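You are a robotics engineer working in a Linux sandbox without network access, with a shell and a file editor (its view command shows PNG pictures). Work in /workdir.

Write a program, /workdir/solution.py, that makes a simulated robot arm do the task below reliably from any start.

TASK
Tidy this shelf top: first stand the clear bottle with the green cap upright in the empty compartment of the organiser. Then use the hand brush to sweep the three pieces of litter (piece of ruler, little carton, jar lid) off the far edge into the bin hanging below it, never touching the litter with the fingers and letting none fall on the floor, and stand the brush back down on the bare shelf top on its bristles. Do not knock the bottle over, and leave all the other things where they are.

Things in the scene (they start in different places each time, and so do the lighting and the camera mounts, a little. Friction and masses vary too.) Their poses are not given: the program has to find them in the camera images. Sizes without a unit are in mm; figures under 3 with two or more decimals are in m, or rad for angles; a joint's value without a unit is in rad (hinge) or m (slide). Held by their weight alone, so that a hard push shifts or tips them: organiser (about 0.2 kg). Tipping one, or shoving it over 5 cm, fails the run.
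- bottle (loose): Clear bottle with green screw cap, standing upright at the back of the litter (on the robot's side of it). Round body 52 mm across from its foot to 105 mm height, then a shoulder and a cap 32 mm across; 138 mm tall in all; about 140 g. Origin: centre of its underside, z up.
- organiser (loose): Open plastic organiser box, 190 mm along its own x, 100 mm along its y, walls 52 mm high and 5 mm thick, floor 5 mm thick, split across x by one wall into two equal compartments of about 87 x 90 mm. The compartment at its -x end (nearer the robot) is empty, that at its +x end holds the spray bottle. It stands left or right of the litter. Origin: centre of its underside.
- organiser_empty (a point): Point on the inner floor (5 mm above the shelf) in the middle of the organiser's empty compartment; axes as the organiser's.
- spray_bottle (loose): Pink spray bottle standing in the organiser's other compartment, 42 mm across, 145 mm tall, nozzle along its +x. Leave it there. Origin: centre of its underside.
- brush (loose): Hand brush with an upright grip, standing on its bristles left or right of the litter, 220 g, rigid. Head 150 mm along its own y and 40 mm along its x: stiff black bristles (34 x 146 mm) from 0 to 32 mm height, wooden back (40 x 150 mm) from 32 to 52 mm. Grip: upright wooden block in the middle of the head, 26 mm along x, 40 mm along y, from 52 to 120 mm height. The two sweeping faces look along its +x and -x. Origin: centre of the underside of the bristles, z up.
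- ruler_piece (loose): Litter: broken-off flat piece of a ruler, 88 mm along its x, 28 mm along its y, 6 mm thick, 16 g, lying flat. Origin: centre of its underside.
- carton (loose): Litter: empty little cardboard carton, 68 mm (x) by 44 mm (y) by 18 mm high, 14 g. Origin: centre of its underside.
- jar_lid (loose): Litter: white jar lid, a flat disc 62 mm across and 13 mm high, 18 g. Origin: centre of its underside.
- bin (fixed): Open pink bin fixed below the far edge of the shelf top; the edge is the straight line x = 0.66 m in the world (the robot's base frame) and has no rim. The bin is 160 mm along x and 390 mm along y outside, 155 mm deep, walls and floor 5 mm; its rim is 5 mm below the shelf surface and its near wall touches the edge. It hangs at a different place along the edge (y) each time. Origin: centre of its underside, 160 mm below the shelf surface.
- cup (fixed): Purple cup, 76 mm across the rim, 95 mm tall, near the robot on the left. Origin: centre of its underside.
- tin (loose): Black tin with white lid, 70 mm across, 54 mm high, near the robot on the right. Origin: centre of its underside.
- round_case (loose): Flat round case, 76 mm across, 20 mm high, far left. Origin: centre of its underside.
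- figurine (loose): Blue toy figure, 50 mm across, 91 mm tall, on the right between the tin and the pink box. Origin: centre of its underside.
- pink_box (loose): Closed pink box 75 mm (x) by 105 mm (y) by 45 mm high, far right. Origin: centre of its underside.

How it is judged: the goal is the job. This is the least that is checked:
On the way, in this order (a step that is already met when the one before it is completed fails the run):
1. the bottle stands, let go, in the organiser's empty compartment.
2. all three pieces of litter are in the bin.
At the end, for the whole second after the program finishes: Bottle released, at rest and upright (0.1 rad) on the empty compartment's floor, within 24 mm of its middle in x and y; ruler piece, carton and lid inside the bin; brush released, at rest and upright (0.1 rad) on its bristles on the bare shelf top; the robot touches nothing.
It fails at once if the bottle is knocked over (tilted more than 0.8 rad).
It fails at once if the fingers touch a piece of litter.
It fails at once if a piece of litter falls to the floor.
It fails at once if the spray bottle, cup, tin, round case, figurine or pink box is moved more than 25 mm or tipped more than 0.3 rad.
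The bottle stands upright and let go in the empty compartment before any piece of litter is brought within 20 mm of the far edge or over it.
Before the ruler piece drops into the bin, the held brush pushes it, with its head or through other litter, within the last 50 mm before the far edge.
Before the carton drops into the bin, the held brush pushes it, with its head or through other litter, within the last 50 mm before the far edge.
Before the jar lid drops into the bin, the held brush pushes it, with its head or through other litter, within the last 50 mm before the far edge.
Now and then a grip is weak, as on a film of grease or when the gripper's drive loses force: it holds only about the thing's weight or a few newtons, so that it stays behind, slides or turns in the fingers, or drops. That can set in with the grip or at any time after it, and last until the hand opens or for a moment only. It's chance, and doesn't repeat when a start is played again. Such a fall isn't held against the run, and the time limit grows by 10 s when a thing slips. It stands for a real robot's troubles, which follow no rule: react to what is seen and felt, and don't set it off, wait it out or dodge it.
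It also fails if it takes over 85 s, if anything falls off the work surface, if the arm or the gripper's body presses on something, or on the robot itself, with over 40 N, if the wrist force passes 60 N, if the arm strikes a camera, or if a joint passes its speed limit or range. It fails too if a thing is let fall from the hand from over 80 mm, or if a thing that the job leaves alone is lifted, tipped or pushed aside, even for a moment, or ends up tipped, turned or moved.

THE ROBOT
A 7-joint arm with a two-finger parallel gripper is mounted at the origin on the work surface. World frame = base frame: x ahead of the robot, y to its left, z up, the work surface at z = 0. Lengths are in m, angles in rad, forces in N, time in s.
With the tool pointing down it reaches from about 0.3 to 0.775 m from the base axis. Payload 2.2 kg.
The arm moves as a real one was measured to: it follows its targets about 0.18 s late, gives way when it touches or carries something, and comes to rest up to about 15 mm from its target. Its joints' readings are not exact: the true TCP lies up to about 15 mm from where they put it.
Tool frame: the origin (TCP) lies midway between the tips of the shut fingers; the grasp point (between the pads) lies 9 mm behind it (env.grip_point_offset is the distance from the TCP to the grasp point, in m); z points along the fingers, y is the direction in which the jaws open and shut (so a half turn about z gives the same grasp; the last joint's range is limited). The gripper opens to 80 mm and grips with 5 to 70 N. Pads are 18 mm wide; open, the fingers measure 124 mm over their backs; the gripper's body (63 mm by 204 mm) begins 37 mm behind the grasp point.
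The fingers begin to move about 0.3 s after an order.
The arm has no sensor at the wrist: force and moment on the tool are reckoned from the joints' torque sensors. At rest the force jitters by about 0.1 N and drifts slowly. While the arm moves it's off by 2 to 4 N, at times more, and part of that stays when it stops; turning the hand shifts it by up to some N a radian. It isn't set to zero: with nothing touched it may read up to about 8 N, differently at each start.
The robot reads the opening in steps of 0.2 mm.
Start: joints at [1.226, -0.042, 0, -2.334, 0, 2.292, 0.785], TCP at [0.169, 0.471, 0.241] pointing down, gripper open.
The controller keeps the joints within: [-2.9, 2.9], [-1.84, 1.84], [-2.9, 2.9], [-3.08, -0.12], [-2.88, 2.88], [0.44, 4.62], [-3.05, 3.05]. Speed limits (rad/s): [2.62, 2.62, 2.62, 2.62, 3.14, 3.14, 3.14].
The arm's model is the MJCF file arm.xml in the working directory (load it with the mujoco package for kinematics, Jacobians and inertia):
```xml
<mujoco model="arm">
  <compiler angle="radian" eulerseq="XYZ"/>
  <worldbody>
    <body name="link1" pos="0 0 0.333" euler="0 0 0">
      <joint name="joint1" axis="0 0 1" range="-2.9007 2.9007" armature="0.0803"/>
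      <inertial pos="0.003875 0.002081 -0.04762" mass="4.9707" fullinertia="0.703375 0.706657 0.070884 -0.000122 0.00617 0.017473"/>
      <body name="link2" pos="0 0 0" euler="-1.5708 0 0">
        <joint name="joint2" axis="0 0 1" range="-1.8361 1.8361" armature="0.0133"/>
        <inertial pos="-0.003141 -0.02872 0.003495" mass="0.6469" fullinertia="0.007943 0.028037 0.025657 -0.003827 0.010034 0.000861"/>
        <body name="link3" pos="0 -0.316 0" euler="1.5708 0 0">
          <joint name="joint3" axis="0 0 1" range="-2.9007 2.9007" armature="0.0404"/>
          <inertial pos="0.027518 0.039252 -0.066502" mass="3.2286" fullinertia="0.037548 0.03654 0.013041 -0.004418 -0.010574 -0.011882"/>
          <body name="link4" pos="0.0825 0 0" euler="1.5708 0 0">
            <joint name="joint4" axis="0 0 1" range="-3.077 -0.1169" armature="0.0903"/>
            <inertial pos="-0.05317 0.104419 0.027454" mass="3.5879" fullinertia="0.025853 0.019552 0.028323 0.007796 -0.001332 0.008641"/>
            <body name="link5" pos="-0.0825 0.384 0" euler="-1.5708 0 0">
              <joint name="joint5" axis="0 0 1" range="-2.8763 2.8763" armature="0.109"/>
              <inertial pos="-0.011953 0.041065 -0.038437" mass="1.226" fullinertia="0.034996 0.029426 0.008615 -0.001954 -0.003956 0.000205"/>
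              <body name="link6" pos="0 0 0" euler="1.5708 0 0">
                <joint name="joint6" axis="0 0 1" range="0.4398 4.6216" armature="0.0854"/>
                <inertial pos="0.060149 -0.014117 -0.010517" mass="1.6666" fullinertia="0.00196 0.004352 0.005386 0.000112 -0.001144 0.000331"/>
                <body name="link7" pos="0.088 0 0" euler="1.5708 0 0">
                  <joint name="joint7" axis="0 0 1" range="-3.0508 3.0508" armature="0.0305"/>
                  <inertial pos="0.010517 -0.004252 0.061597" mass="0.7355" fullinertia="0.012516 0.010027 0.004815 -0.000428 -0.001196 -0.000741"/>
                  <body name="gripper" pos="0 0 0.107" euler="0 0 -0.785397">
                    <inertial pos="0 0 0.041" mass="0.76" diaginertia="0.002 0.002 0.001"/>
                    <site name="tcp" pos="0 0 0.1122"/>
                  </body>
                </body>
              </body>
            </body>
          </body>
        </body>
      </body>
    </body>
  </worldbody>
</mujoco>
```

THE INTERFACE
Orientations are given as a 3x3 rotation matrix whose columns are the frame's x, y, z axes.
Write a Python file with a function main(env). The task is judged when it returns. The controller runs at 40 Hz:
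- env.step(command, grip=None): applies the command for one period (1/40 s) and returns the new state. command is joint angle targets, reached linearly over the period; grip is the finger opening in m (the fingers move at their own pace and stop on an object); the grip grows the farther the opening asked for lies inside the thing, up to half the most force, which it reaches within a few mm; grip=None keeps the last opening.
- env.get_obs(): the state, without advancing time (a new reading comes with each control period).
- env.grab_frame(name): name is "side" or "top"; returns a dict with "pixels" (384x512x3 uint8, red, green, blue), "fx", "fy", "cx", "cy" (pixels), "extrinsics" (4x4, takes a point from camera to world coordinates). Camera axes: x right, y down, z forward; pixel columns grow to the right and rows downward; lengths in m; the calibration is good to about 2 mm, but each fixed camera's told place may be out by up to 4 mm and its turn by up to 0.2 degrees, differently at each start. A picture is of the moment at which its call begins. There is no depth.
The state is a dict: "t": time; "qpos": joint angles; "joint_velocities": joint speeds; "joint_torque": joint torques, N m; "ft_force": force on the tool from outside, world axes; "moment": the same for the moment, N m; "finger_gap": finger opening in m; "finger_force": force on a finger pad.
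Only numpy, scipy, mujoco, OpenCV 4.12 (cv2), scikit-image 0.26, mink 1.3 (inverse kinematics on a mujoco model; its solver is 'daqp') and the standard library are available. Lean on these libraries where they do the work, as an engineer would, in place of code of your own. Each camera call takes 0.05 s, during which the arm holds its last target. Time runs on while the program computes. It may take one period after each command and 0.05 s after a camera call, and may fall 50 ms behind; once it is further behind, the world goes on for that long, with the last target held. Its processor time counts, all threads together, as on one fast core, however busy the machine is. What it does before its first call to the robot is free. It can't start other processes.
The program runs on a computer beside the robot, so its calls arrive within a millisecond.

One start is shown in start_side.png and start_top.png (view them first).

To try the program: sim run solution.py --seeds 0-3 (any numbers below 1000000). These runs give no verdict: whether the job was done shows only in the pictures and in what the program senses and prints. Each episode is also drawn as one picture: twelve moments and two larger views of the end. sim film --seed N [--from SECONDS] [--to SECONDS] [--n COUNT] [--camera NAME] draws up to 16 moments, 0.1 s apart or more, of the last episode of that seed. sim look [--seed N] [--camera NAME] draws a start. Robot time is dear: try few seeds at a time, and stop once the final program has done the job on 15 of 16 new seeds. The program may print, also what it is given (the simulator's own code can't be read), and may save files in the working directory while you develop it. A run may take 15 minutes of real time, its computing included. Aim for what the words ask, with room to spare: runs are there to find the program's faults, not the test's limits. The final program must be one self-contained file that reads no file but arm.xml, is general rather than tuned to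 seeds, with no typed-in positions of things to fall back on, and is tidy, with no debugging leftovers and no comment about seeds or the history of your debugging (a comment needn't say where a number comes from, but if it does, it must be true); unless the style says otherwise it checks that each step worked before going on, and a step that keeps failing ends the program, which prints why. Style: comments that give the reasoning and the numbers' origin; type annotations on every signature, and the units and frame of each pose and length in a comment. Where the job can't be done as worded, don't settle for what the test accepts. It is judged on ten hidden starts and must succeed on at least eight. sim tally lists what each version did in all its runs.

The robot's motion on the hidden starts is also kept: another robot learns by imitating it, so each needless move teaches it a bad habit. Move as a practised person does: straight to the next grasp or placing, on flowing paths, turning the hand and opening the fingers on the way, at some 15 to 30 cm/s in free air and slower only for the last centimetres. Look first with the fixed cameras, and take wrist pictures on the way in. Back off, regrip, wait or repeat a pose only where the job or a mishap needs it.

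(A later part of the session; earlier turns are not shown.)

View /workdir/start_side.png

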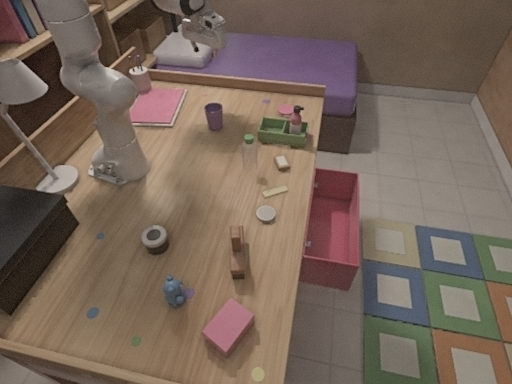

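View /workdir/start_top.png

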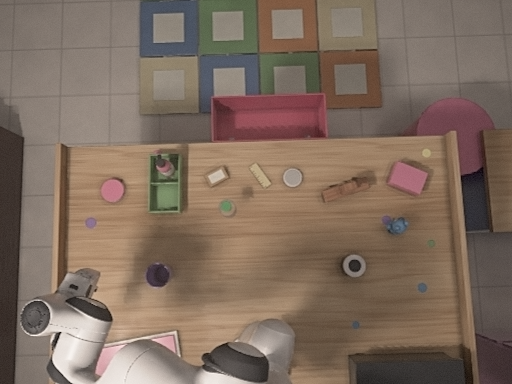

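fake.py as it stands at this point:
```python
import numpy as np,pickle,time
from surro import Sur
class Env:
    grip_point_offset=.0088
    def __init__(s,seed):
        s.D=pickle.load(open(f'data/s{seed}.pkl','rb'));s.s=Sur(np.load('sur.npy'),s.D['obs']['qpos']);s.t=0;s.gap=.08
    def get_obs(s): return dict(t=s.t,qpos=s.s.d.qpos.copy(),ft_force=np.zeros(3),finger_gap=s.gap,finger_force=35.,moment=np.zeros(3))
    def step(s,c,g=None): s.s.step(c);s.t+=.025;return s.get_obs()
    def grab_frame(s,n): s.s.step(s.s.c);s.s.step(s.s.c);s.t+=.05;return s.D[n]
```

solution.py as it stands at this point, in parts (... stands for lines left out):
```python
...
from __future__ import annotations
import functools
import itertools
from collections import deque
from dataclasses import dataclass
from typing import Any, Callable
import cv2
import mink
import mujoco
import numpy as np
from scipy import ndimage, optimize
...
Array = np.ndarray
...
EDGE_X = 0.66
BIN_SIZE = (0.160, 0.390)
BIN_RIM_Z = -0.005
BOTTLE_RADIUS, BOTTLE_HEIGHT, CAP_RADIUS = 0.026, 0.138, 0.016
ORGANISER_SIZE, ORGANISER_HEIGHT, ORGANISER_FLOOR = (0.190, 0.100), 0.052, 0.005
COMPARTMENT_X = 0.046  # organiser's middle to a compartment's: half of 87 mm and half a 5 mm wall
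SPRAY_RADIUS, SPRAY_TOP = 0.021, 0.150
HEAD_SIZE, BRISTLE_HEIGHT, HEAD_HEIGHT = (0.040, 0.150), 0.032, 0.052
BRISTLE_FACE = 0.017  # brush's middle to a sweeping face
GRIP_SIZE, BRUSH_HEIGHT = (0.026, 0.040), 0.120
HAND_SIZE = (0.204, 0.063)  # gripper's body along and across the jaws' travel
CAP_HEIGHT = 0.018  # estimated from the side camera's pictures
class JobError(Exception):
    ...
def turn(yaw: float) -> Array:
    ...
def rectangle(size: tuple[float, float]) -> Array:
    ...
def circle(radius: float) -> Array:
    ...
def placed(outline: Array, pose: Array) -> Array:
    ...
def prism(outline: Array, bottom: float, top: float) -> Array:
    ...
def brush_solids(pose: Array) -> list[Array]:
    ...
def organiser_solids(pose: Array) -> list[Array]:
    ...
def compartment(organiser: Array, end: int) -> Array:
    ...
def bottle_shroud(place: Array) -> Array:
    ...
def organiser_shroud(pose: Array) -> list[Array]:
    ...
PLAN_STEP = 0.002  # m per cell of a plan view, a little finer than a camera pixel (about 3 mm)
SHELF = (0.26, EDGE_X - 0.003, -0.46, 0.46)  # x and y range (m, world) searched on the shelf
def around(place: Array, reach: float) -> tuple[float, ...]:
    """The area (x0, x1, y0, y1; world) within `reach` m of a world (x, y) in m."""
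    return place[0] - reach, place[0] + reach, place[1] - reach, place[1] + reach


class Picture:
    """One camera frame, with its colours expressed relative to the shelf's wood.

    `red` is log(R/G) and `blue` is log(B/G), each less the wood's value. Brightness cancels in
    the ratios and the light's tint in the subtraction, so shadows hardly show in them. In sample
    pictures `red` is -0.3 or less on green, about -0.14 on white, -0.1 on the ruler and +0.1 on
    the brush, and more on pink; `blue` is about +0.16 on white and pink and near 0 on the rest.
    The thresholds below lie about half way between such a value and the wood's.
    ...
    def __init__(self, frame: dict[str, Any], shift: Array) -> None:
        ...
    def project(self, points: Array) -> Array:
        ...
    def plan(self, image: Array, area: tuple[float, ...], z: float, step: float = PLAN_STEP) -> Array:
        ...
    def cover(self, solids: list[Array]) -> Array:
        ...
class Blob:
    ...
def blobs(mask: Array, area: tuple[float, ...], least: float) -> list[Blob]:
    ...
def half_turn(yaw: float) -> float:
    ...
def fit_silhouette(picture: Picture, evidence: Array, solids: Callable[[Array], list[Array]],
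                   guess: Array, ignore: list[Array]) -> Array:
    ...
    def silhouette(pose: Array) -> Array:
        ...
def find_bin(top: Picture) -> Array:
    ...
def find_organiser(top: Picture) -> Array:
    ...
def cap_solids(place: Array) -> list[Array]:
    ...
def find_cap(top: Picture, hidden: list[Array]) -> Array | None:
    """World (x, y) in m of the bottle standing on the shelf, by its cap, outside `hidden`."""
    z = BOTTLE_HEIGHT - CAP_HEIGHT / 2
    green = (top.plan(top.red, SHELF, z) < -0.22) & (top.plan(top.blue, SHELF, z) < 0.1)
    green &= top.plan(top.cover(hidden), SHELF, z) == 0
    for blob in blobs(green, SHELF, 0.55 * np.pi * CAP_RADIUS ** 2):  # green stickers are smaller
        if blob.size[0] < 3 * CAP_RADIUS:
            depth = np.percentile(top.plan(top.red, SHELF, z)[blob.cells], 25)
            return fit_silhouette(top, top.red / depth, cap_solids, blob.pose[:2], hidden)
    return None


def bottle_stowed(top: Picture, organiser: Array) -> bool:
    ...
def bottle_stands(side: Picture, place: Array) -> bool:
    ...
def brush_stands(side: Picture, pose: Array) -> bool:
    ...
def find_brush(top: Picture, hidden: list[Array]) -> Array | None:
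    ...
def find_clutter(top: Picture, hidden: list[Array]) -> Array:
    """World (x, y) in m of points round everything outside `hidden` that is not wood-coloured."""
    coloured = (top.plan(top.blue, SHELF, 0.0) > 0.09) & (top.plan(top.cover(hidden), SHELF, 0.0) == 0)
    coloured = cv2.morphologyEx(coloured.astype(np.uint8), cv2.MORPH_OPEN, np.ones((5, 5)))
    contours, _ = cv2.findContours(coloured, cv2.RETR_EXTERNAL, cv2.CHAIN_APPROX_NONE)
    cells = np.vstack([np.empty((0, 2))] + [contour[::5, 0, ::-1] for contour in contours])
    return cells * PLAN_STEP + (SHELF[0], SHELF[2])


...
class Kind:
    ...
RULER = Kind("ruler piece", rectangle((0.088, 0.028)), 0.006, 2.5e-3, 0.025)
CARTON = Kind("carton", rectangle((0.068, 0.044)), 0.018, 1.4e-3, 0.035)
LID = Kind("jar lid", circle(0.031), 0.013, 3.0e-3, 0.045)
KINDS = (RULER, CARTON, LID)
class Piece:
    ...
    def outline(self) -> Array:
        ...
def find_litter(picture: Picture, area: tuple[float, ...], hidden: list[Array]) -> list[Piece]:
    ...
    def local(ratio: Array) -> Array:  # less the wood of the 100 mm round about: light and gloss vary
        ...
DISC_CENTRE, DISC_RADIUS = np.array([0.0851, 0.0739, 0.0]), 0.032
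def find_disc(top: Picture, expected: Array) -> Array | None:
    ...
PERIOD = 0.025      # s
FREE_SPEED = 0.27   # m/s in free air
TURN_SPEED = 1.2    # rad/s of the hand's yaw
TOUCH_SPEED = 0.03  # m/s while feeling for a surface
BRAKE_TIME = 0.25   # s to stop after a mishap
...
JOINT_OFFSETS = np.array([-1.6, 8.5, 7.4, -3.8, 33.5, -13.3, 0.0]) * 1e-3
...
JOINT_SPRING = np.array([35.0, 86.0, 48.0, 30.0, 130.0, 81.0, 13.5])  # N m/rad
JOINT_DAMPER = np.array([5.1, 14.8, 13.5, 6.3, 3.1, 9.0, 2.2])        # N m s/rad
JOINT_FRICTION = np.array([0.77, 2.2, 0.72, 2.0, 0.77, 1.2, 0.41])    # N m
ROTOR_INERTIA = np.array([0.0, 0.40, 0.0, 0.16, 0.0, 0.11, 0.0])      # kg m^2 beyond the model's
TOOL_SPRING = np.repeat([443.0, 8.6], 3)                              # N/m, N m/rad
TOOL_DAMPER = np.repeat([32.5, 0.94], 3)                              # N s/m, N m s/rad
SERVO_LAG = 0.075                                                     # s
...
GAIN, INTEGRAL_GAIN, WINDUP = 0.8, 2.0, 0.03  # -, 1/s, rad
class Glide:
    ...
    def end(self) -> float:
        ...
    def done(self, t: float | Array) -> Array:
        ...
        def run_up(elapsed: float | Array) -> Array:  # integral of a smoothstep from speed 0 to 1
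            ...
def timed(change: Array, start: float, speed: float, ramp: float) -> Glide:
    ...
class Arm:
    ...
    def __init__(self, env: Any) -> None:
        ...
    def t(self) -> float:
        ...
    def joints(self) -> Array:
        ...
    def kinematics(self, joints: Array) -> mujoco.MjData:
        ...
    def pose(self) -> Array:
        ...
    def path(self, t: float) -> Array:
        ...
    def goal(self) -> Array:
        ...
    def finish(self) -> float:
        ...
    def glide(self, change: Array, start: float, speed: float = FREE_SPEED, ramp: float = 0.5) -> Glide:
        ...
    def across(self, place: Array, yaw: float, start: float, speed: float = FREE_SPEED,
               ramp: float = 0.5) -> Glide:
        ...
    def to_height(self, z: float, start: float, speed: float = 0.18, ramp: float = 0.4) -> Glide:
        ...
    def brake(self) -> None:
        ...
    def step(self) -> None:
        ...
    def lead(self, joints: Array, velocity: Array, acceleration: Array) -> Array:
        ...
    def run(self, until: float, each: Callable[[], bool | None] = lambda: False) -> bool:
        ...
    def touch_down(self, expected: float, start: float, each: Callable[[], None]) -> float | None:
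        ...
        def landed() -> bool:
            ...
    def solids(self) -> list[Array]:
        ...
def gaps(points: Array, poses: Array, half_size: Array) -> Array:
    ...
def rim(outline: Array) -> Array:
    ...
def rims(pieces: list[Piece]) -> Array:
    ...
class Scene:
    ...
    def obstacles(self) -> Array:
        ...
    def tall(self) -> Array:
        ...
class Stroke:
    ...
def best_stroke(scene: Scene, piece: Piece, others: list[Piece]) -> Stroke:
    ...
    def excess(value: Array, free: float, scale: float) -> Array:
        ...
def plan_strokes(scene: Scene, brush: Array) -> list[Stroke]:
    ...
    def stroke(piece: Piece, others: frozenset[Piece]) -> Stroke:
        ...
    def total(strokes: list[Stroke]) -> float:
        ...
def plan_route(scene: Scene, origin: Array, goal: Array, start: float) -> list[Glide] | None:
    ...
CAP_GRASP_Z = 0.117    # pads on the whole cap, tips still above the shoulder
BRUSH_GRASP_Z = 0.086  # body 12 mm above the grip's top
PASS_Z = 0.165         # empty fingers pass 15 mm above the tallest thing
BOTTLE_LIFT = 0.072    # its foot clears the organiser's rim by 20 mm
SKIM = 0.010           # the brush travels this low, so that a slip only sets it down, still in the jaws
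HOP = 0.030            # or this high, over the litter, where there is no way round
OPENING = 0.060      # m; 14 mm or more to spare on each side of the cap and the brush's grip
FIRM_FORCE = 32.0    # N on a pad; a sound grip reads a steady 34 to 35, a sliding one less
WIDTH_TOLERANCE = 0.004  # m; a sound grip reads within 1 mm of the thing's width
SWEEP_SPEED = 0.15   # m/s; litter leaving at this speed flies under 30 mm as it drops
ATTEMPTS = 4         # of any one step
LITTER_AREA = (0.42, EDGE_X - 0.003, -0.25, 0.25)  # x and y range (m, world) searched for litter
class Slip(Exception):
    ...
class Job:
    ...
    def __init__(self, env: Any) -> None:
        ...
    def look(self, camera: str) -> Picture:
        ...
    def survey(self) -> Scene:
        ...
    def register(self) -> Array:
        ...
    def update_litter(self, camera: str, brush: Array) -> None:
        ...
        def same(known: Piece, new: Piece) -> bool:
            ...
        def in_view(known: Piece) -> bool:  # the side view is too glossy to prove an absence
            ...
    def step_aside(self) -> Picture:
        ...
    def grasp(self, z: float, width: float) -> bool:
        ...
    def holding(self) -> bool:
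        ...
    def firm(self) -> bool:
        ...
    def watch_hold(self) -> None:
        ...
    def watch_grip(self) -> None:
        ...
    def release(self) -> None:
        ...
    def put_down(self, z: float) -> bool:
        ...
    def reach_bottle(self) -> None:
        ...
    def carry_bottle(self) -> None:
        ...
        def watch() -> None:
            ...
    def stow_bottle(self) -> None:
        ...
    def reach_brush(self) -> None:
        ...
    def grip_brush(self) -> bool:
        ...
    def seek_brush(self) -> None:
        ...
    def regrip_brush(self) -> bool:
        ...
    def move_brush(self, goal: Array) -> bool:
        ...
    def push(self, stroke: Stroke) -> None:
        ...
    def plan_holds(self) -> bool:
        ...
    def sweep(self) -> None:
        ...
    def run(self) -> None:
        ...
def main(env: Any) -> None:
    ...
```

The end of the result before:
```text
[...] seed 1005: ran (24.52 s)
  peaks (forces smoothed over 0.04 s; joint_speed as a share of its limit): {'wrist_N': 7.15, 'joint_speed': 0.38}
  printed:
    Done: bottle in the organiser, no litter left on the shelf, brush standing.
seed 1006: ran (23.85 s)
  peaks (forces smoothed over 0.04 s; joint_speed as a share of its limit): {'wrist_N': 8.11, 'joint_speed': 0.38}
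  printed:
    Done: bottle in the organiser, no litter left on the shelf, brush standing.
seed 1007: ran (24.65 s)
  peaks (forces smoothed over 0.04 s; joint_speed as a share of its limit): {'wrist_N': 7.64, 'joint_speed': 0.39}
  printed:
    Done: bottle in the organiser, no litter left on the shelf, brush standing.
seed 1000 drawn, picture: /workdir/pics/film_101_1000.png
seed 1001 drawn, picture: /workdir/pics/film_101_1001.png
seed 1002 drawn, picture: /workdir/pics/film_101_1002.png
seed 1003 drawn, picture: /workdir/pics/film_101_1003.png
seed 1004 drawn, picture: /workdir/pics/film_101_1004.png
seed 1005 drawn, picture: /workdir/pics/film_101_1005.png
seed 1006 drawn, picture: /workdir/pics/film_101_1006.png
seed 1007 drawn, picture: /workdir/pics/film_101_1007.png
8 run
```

```bash
cd /workdir; cat > sheet.py <<'E'
import cv2,sys,glob,numpy as np
ims=[]
for s in sys.argv[1:]:
    a=cv2.imread(sorted(glob.glob(f'pics/film_*_{s}.png'),key=lambda f:int(f.split('_')[1]))[-1])
    st=cv2.resize(a[30:200,60:260],None,fx=1.7,fy=1.7)[:280]
    im=np.hstack([st,a[765:1045,80:540],cv2.resize(a[750:1090,740:1050],(255,280))]);cv2.putText(im,s,(3,22),0,.8,(255,255,255),2);ims.append(im)
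cv2.imwrite('m.png',np.vstack([np.hstack(ims[i:i+2]) for i in range(0,len(ims),2)]))
E
python sheet.py $(seq 1000 1007); python - <<'E'
from solution import *
import fake
np.set_printoptions(precision=1,suppress=True)
for s in range(64):
    j=Job(fake.Env(s));sc=j.scene
    for p in sc.litter:
        if not p.whole:
            L=find_litter(j.look('side'),LITTER_AREA,organiser_shroud(sc.organiser)+[bottle_shroud(sc.bottle)]);q=min(L,key=lambda q:np.linalg.norm((q.pose-p.pose)[:2]))
            print(s,p.kind.name,q.kind.name,q.whole,(q.pose-p.pose)[:2]*1e3)
E
```

View /workdir/m.png

```text
13 ruler piece ruler piece True [-1.4 -0.5]
33 ruler piece ruler piece False [-0.1  1.2]
34 ruler piece ruler piece False [-7.8 -0.1]
39 ruler piece ruler piece True [-2.2 -0. ]
41 jar lid jar lid True [ 1.3 -0.3]
45 ruler piece ruler piece True [-1.4  0.6]
58 jar lid jar lid True [-1.1 -3. ]
61 ruler piece ruler piece True [-0.5  0.5]
```

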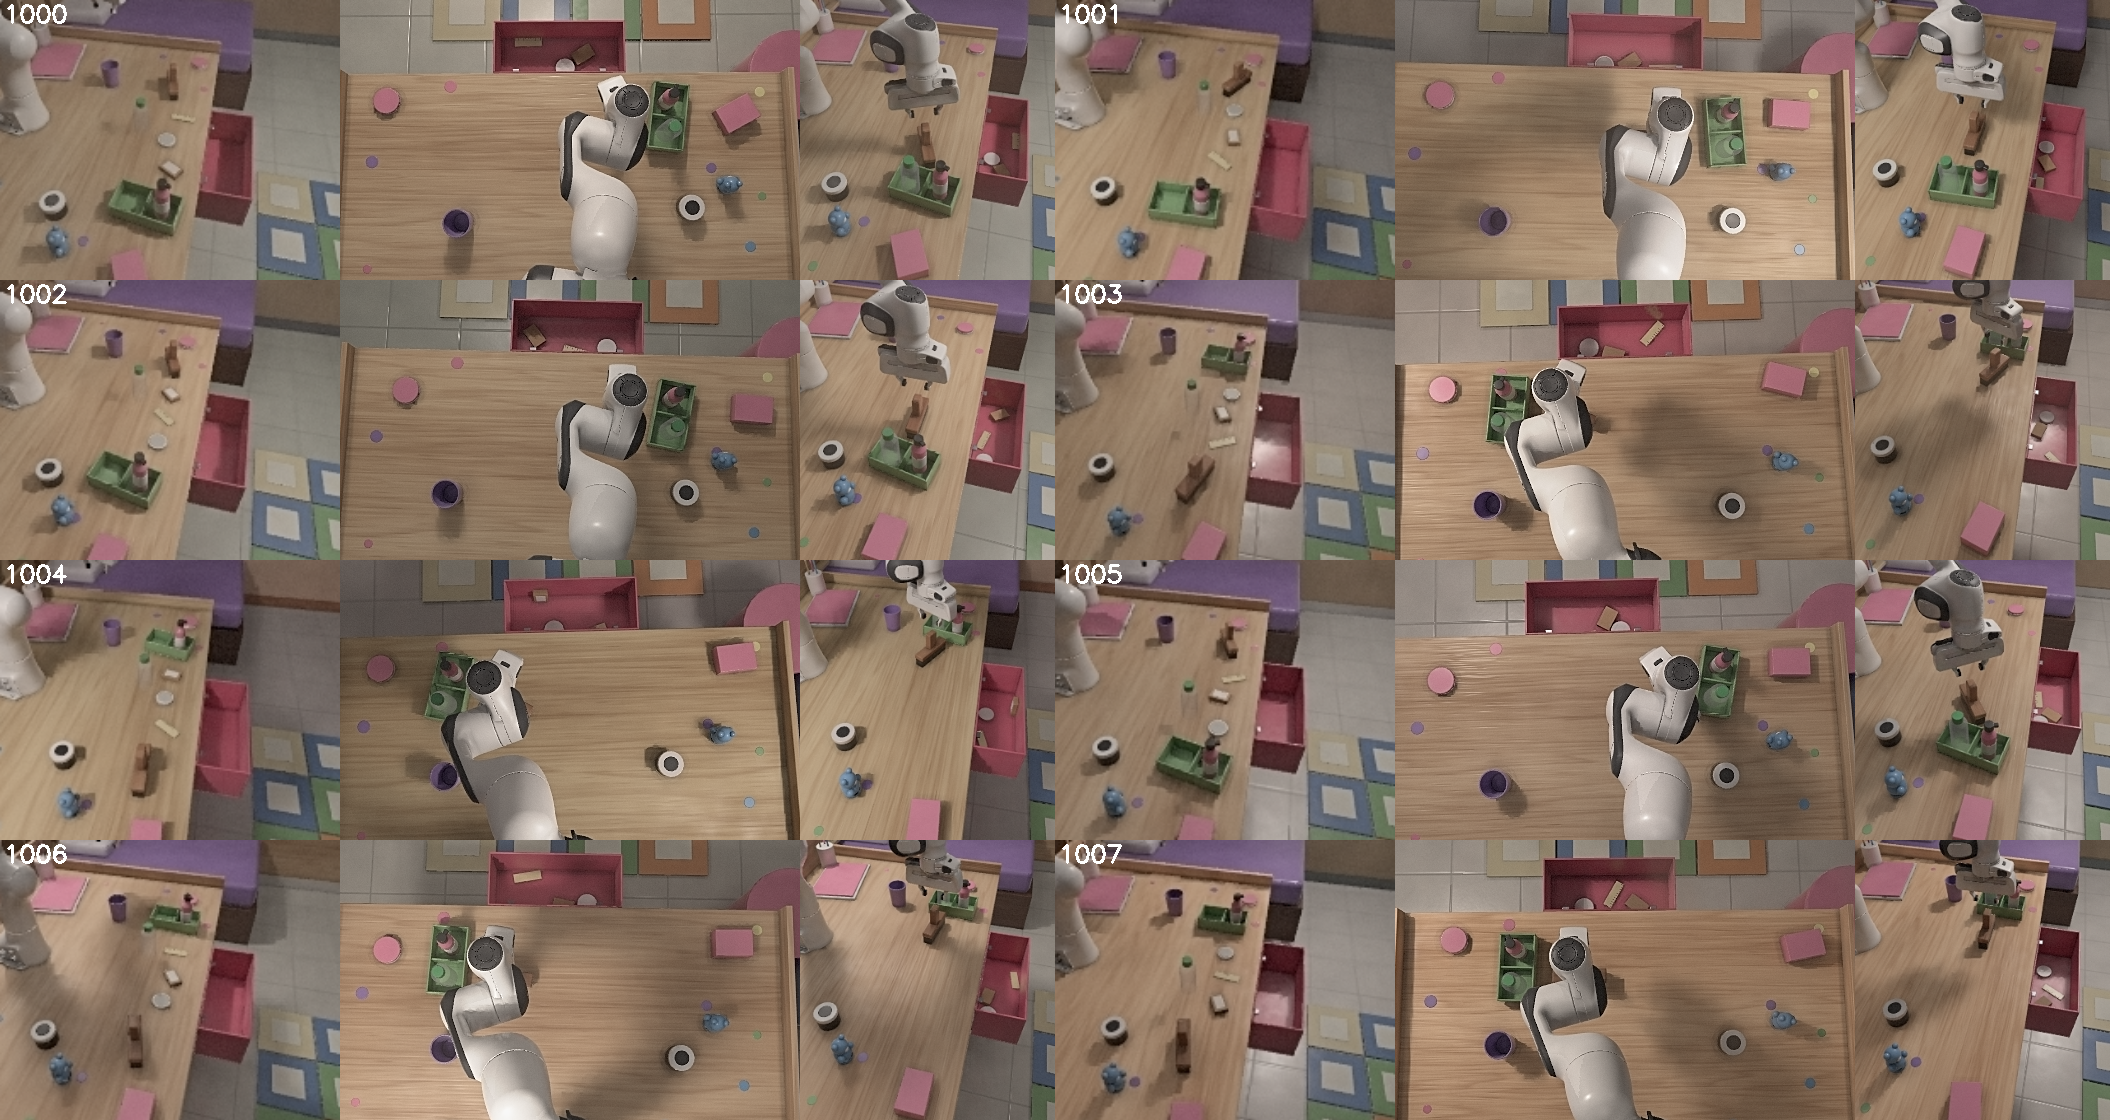

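```bash
cd /workdir; cp solution.py prev.py; python - <<'E'
import ast
s=open('solution.py').read()
for a,b in[("  # green stickers are smaller",""),
("round everything outside `hidden` that is not wood-coloured.","round the white, pink, purple and blue things outside `hidden`."),
("The thresholds below lie about half way between such a value and the wood's.","The thresholds below lie between such a value and the wood's.")]:
    assert a in s;s=s.replace(a,b)
open('solution.py','w').write(s)
def code(f):
    t=ast.parse(open(f).read())
    for n in ast.walk(t):
        if isinstance(n,(ast.FunctionDef,ast.ClassDef,ast.Module)) and ast.get_docstring(n):n.body=n.body[1:]
        if isinstance(n,ast.FunctionDef):assert n.returns and all(a.annotation or a.arg=='self' for a in n.args.args),n.name
    return ast.dump(t)
print('same code:',code('solution.py')==code('prev.py'))
E
sim run solution.py --seeds 1008-1015 | grep -v drawn; python sheet.py $(seq 1008 1015); sim tally
```

View /workdir/m.png

```text
same code: True
seed 1008: ran (27.35 s)
  peaks (forces smoothed over 0.04 s; joint_speed as a share of its limit): {'wrist_N': 6.63, 'joint_speed': 0.39}
  printed:
    The grip on the bottle is weak: gripping again.
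    Done: bottle in the organiser, no litter left on the shelf, brush standing.
seed 1009: ran (24.97 s)
  peaks (forces smoothed over 0.04 s; joint_speed as a share of its limit): {'wrist_N': 7.02, 'joint_speed': 0.39}
  printed:
    Done: bottle in the organiser, no litter left on the shelf, brush standing.
seed 1010: ran (24.27 s)
  peaks (forces smoothed over 0.04 s; joint_speed as a share of its limit): {'wrist_N': 7.42, 'joint_speed': 0.39}
  printed:
    Done: bottle in the organiser, no litter left on the shelf, brush standing.
seed 1011: ran (24.72 s)
  peaks (forces smoothed over 0.04 s; joint_speed as a share of its limit): {'wrist_N': 8.54, 'joint_speed': 0.39}
  printed:
    Done: bottle in the organiser, no litter left on the shelf, brush standing.
seed 1012: ran (24.32 s)
  peaks (forces smoothed over 0.04 s; joint_speed as a share of its limit): {'wrist_N': 6.65, 'joint_speed': 0.48}
  printed:
    Done: bottle in the organiser, no litter left on the shelf, brush standing.
seed 1013: ran (23.82 s)
  peaks (forces smoothed over 0.04 s; joint_speed as a share of its limit): {'wrist_N': 6.54, 'joint_speed': 0.39}
  printed:
    Done: bottle in the organiser, no litter left on the shelf, brush standing.
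seed 1014: ran (23.1 s)
  peaks (forces smoothed over 0.04 s; joint_speed as a share of its limit): {'wrist_N': 7.24, 'joint_speed': 0.39}
  printed:
    Done: bottle in the organiser, no litter left on the shelf, brush standing.
seed 1015: ran (24.42 s)
  peaks (forces smoothed over 0.04 s; joint_speed as a share of its limit): {'wrist_N': 7.28, 'joint_speed': 0.39}
  printed:
    Done: bottle in the organiser, no litter left on the shelf, brush standing.
8 run
version 1, probe.py: 2 runs, on seeds 0-1; peak wrist force 0 N, highest fall 0 mm, largest shift of a thing to be left alone 0 mm
version 2, probe.py: 64 runs, on seeds 0-63; peak wrist force 0 N, highest fall 0 mm, largest shift of a thing to be left alone 0 mm
version 3, probe2.py: 3 runs, on seeds 0-2; peak wrist force 2 N, highest fall 0 mm, largest shift of a thing to be left alone 0 mm
version 4, probe3.py: 4 runs, on seeds 3-6; peak wrist force 5 N, highest fall 4 mm, largest shift of a thing to be left alone 0 mm
version 5, dev.py: 2 runs, on seeds 0-1; peak wrist force 7 N, highest fall 126 mm, largest shift of a thing to be left alone 0 mm
version 6, dev.py: 6 runs, on seeds 7-12; peak wrist force 10 N, highest fall 117 mm, largest shift of a thing to be left alone 0 mm
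version 7, dev.py: 3 runs, on seeds 7,10,13; peak wrist force 34 N, highest fall 116 mm, largest shift of a thing to be left alone 0 mm
version 8, dev.py: 6 runs, on seeds 17,19,53,56,60,63; peak wrist force 8 N, highest fall 110 mm, largest shift of a thing to be left alone 0 mm
version 9, dev.py: 3 runs, on seeds 4,13,20; peak wrist force 8 N, highest fall 108 mm, largest shift of a thing to be left alone 0 mm
version 10, solution.py: 8 runs, on seeds 1000-1007; peak wrist force 8 N, highest fall 127 mm, largest shift of a thing to be left alone 0 mm
version 11, solution.py as it stands: 8 runs, on seeds 1008-1015; peak wrist force 8 N, highest fall 113 mm, largest shift of a thing to be left alone 0 mm
```

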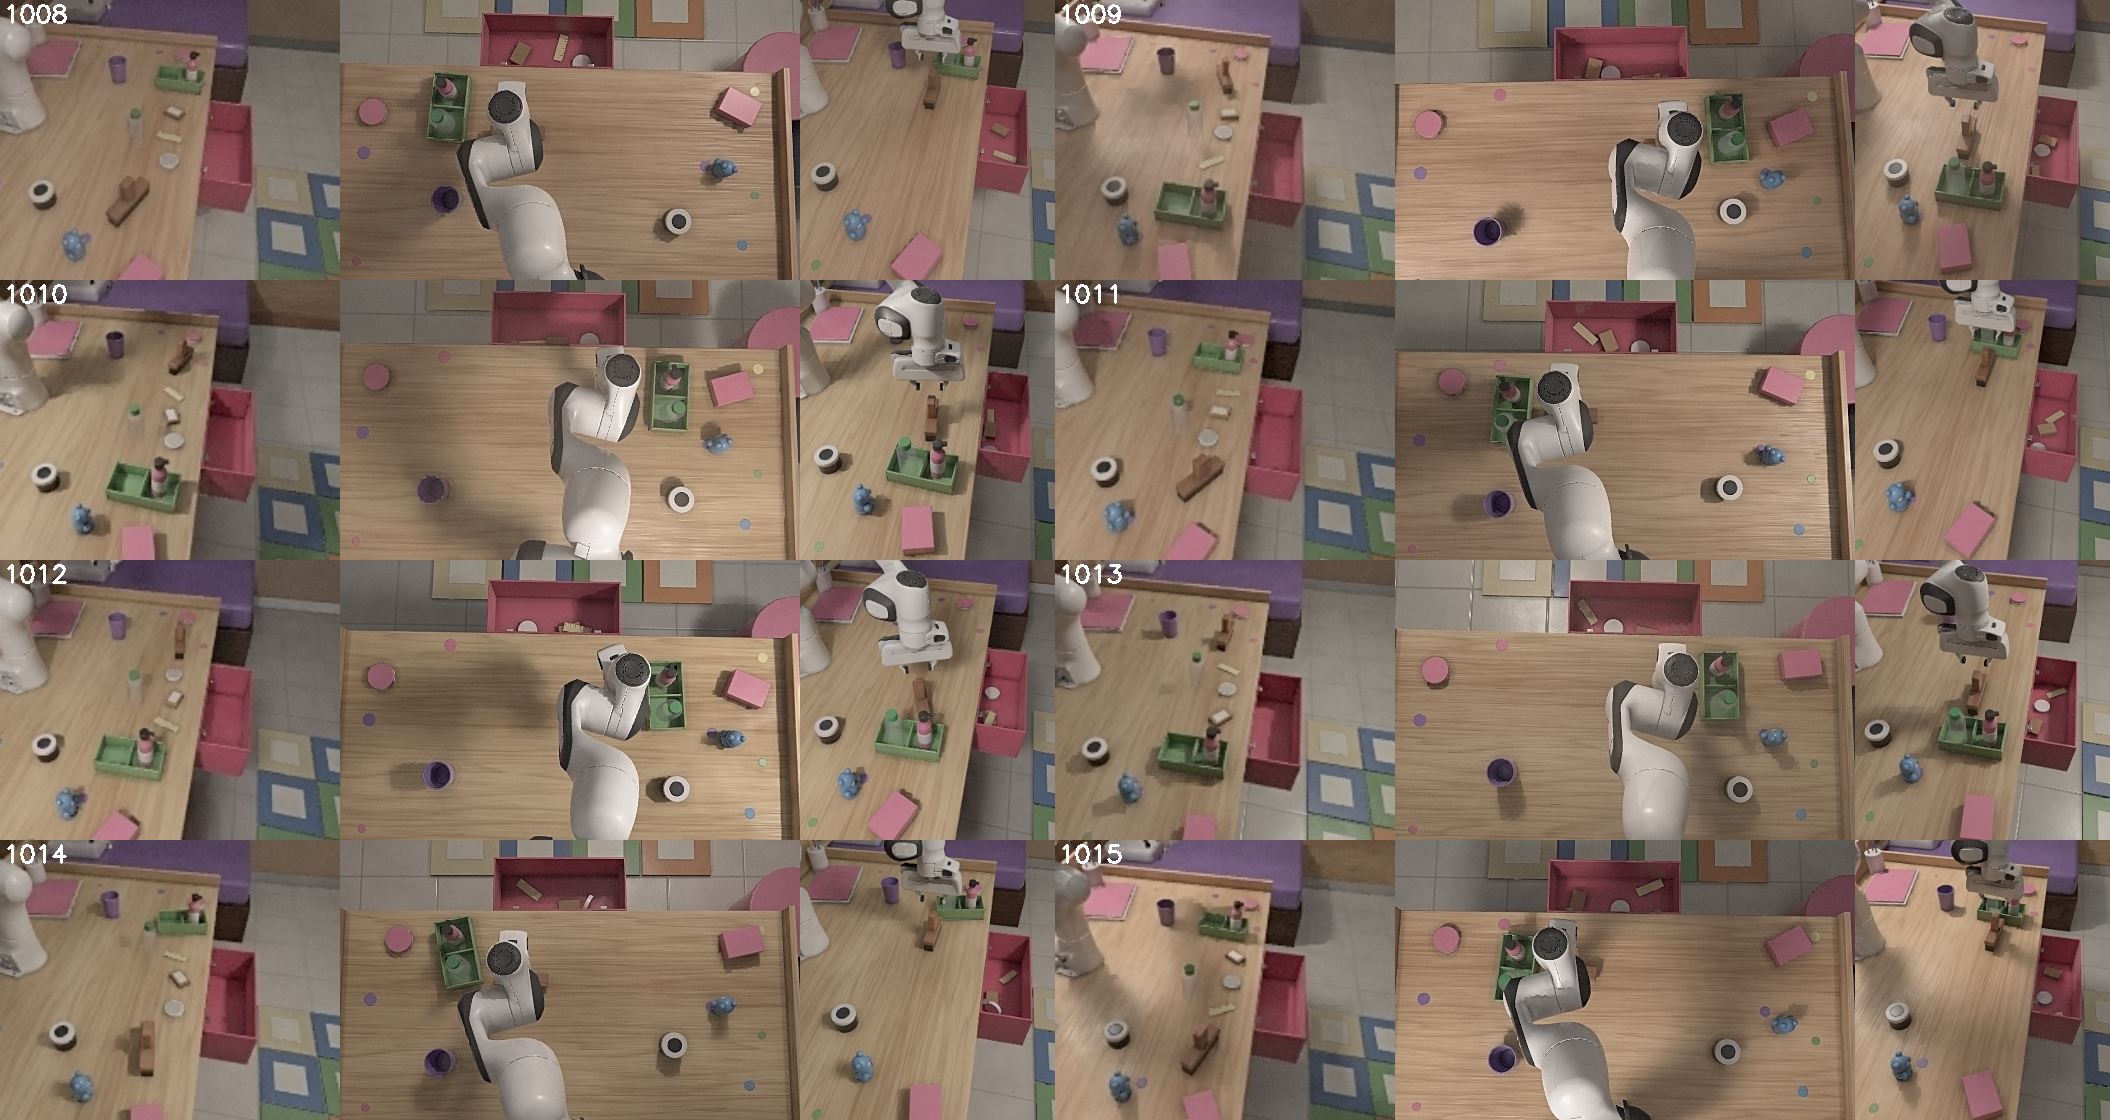

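```bash
cd /workdir; python - <<'E'
import cv2,glob,numpy as np
ims=[]
for s in(1001,1002,1004,1005,1009,1010,1012,1014):
    a=cv2.imread(glob.glob(f'pics/film_*_{s}.png')[0])
    im=np.hstack([cv2.resize(a[765:865,205:385],(540,300),interpolation=cv2.INTER_CUBIC),cv2.resize(a[840:1030,920:1050],(205,300),interpolation=cv2.INTER_CUBIC)]);cv2.putText(im,str(s),(3,22),0,.8,(255,255,255),2);ims.append(im)
cv2.imwrite('m.png',np.vstack([np.hstack(ims[i:i+2]) for i in range(0,8,2)]))
E
mkdir -p scratch; mv $(ls *.py | grep -v '^solution.py$') *.sh *.log sur.npy o.png m0.png m1.png data exp runs scratch/; rm -rf __pycache__; ls
```

View /workdir/m.png

```text
arm.xml
m.png
pics
scratch
solution.py
start_side.png
start_top.png
```

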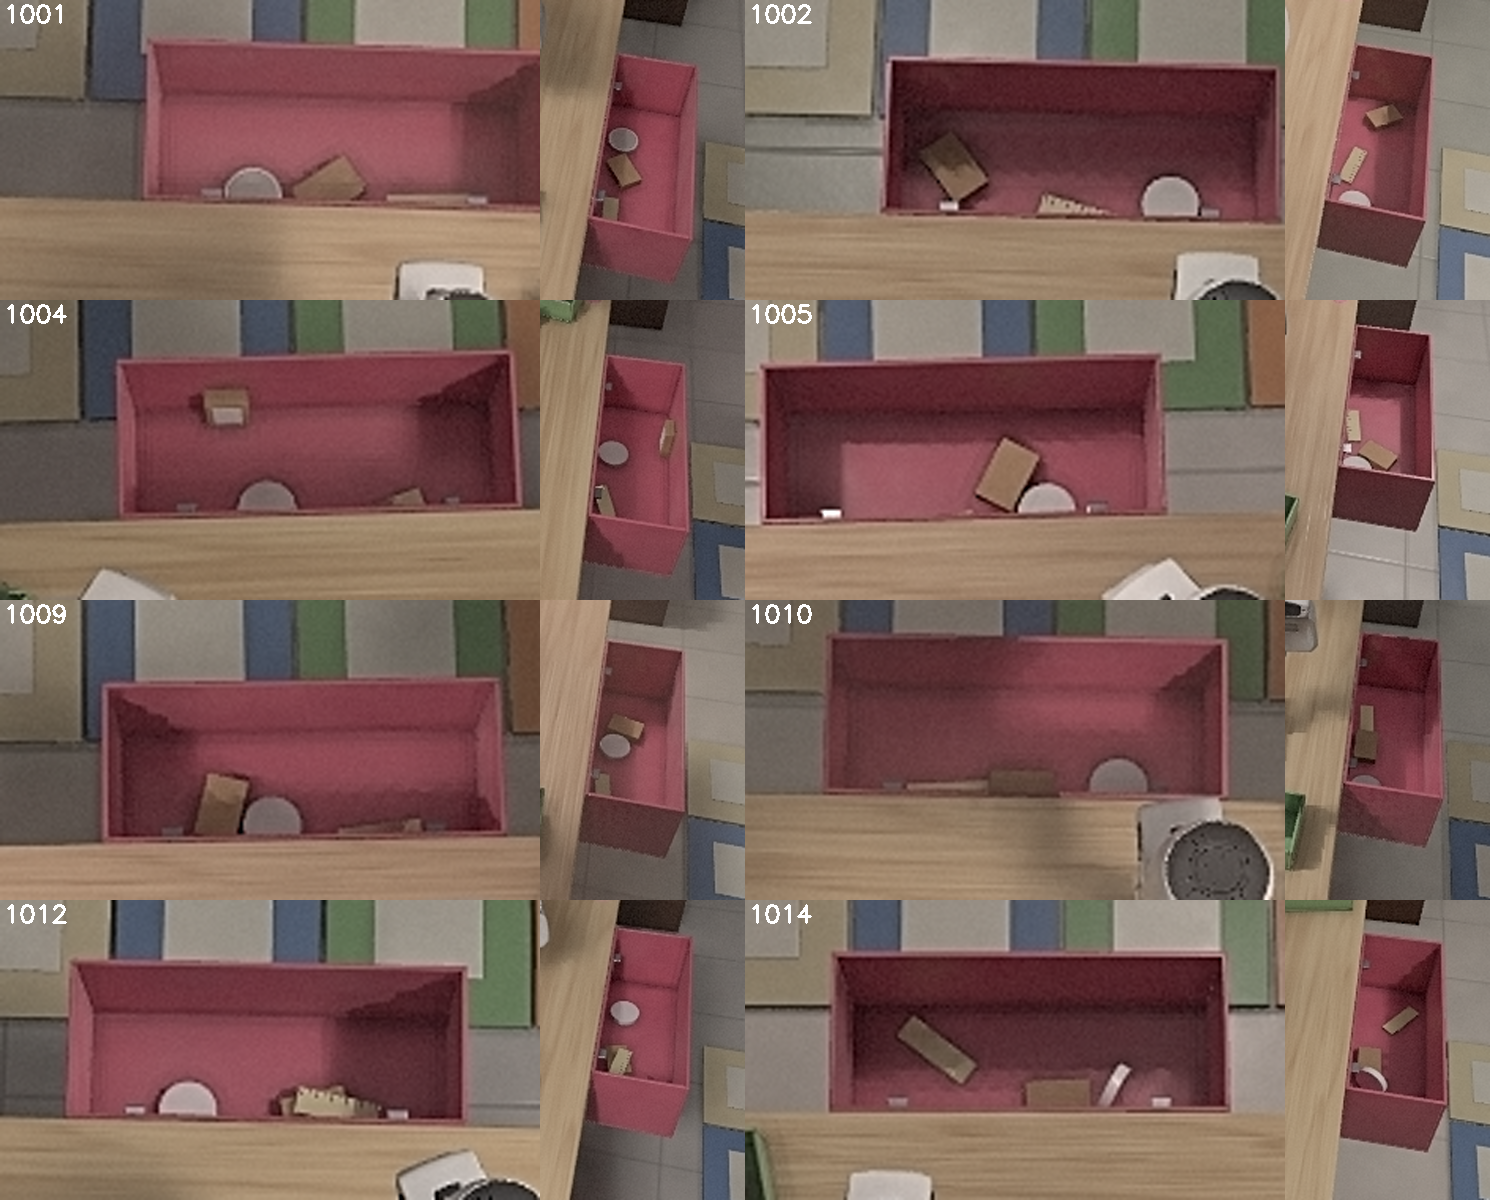

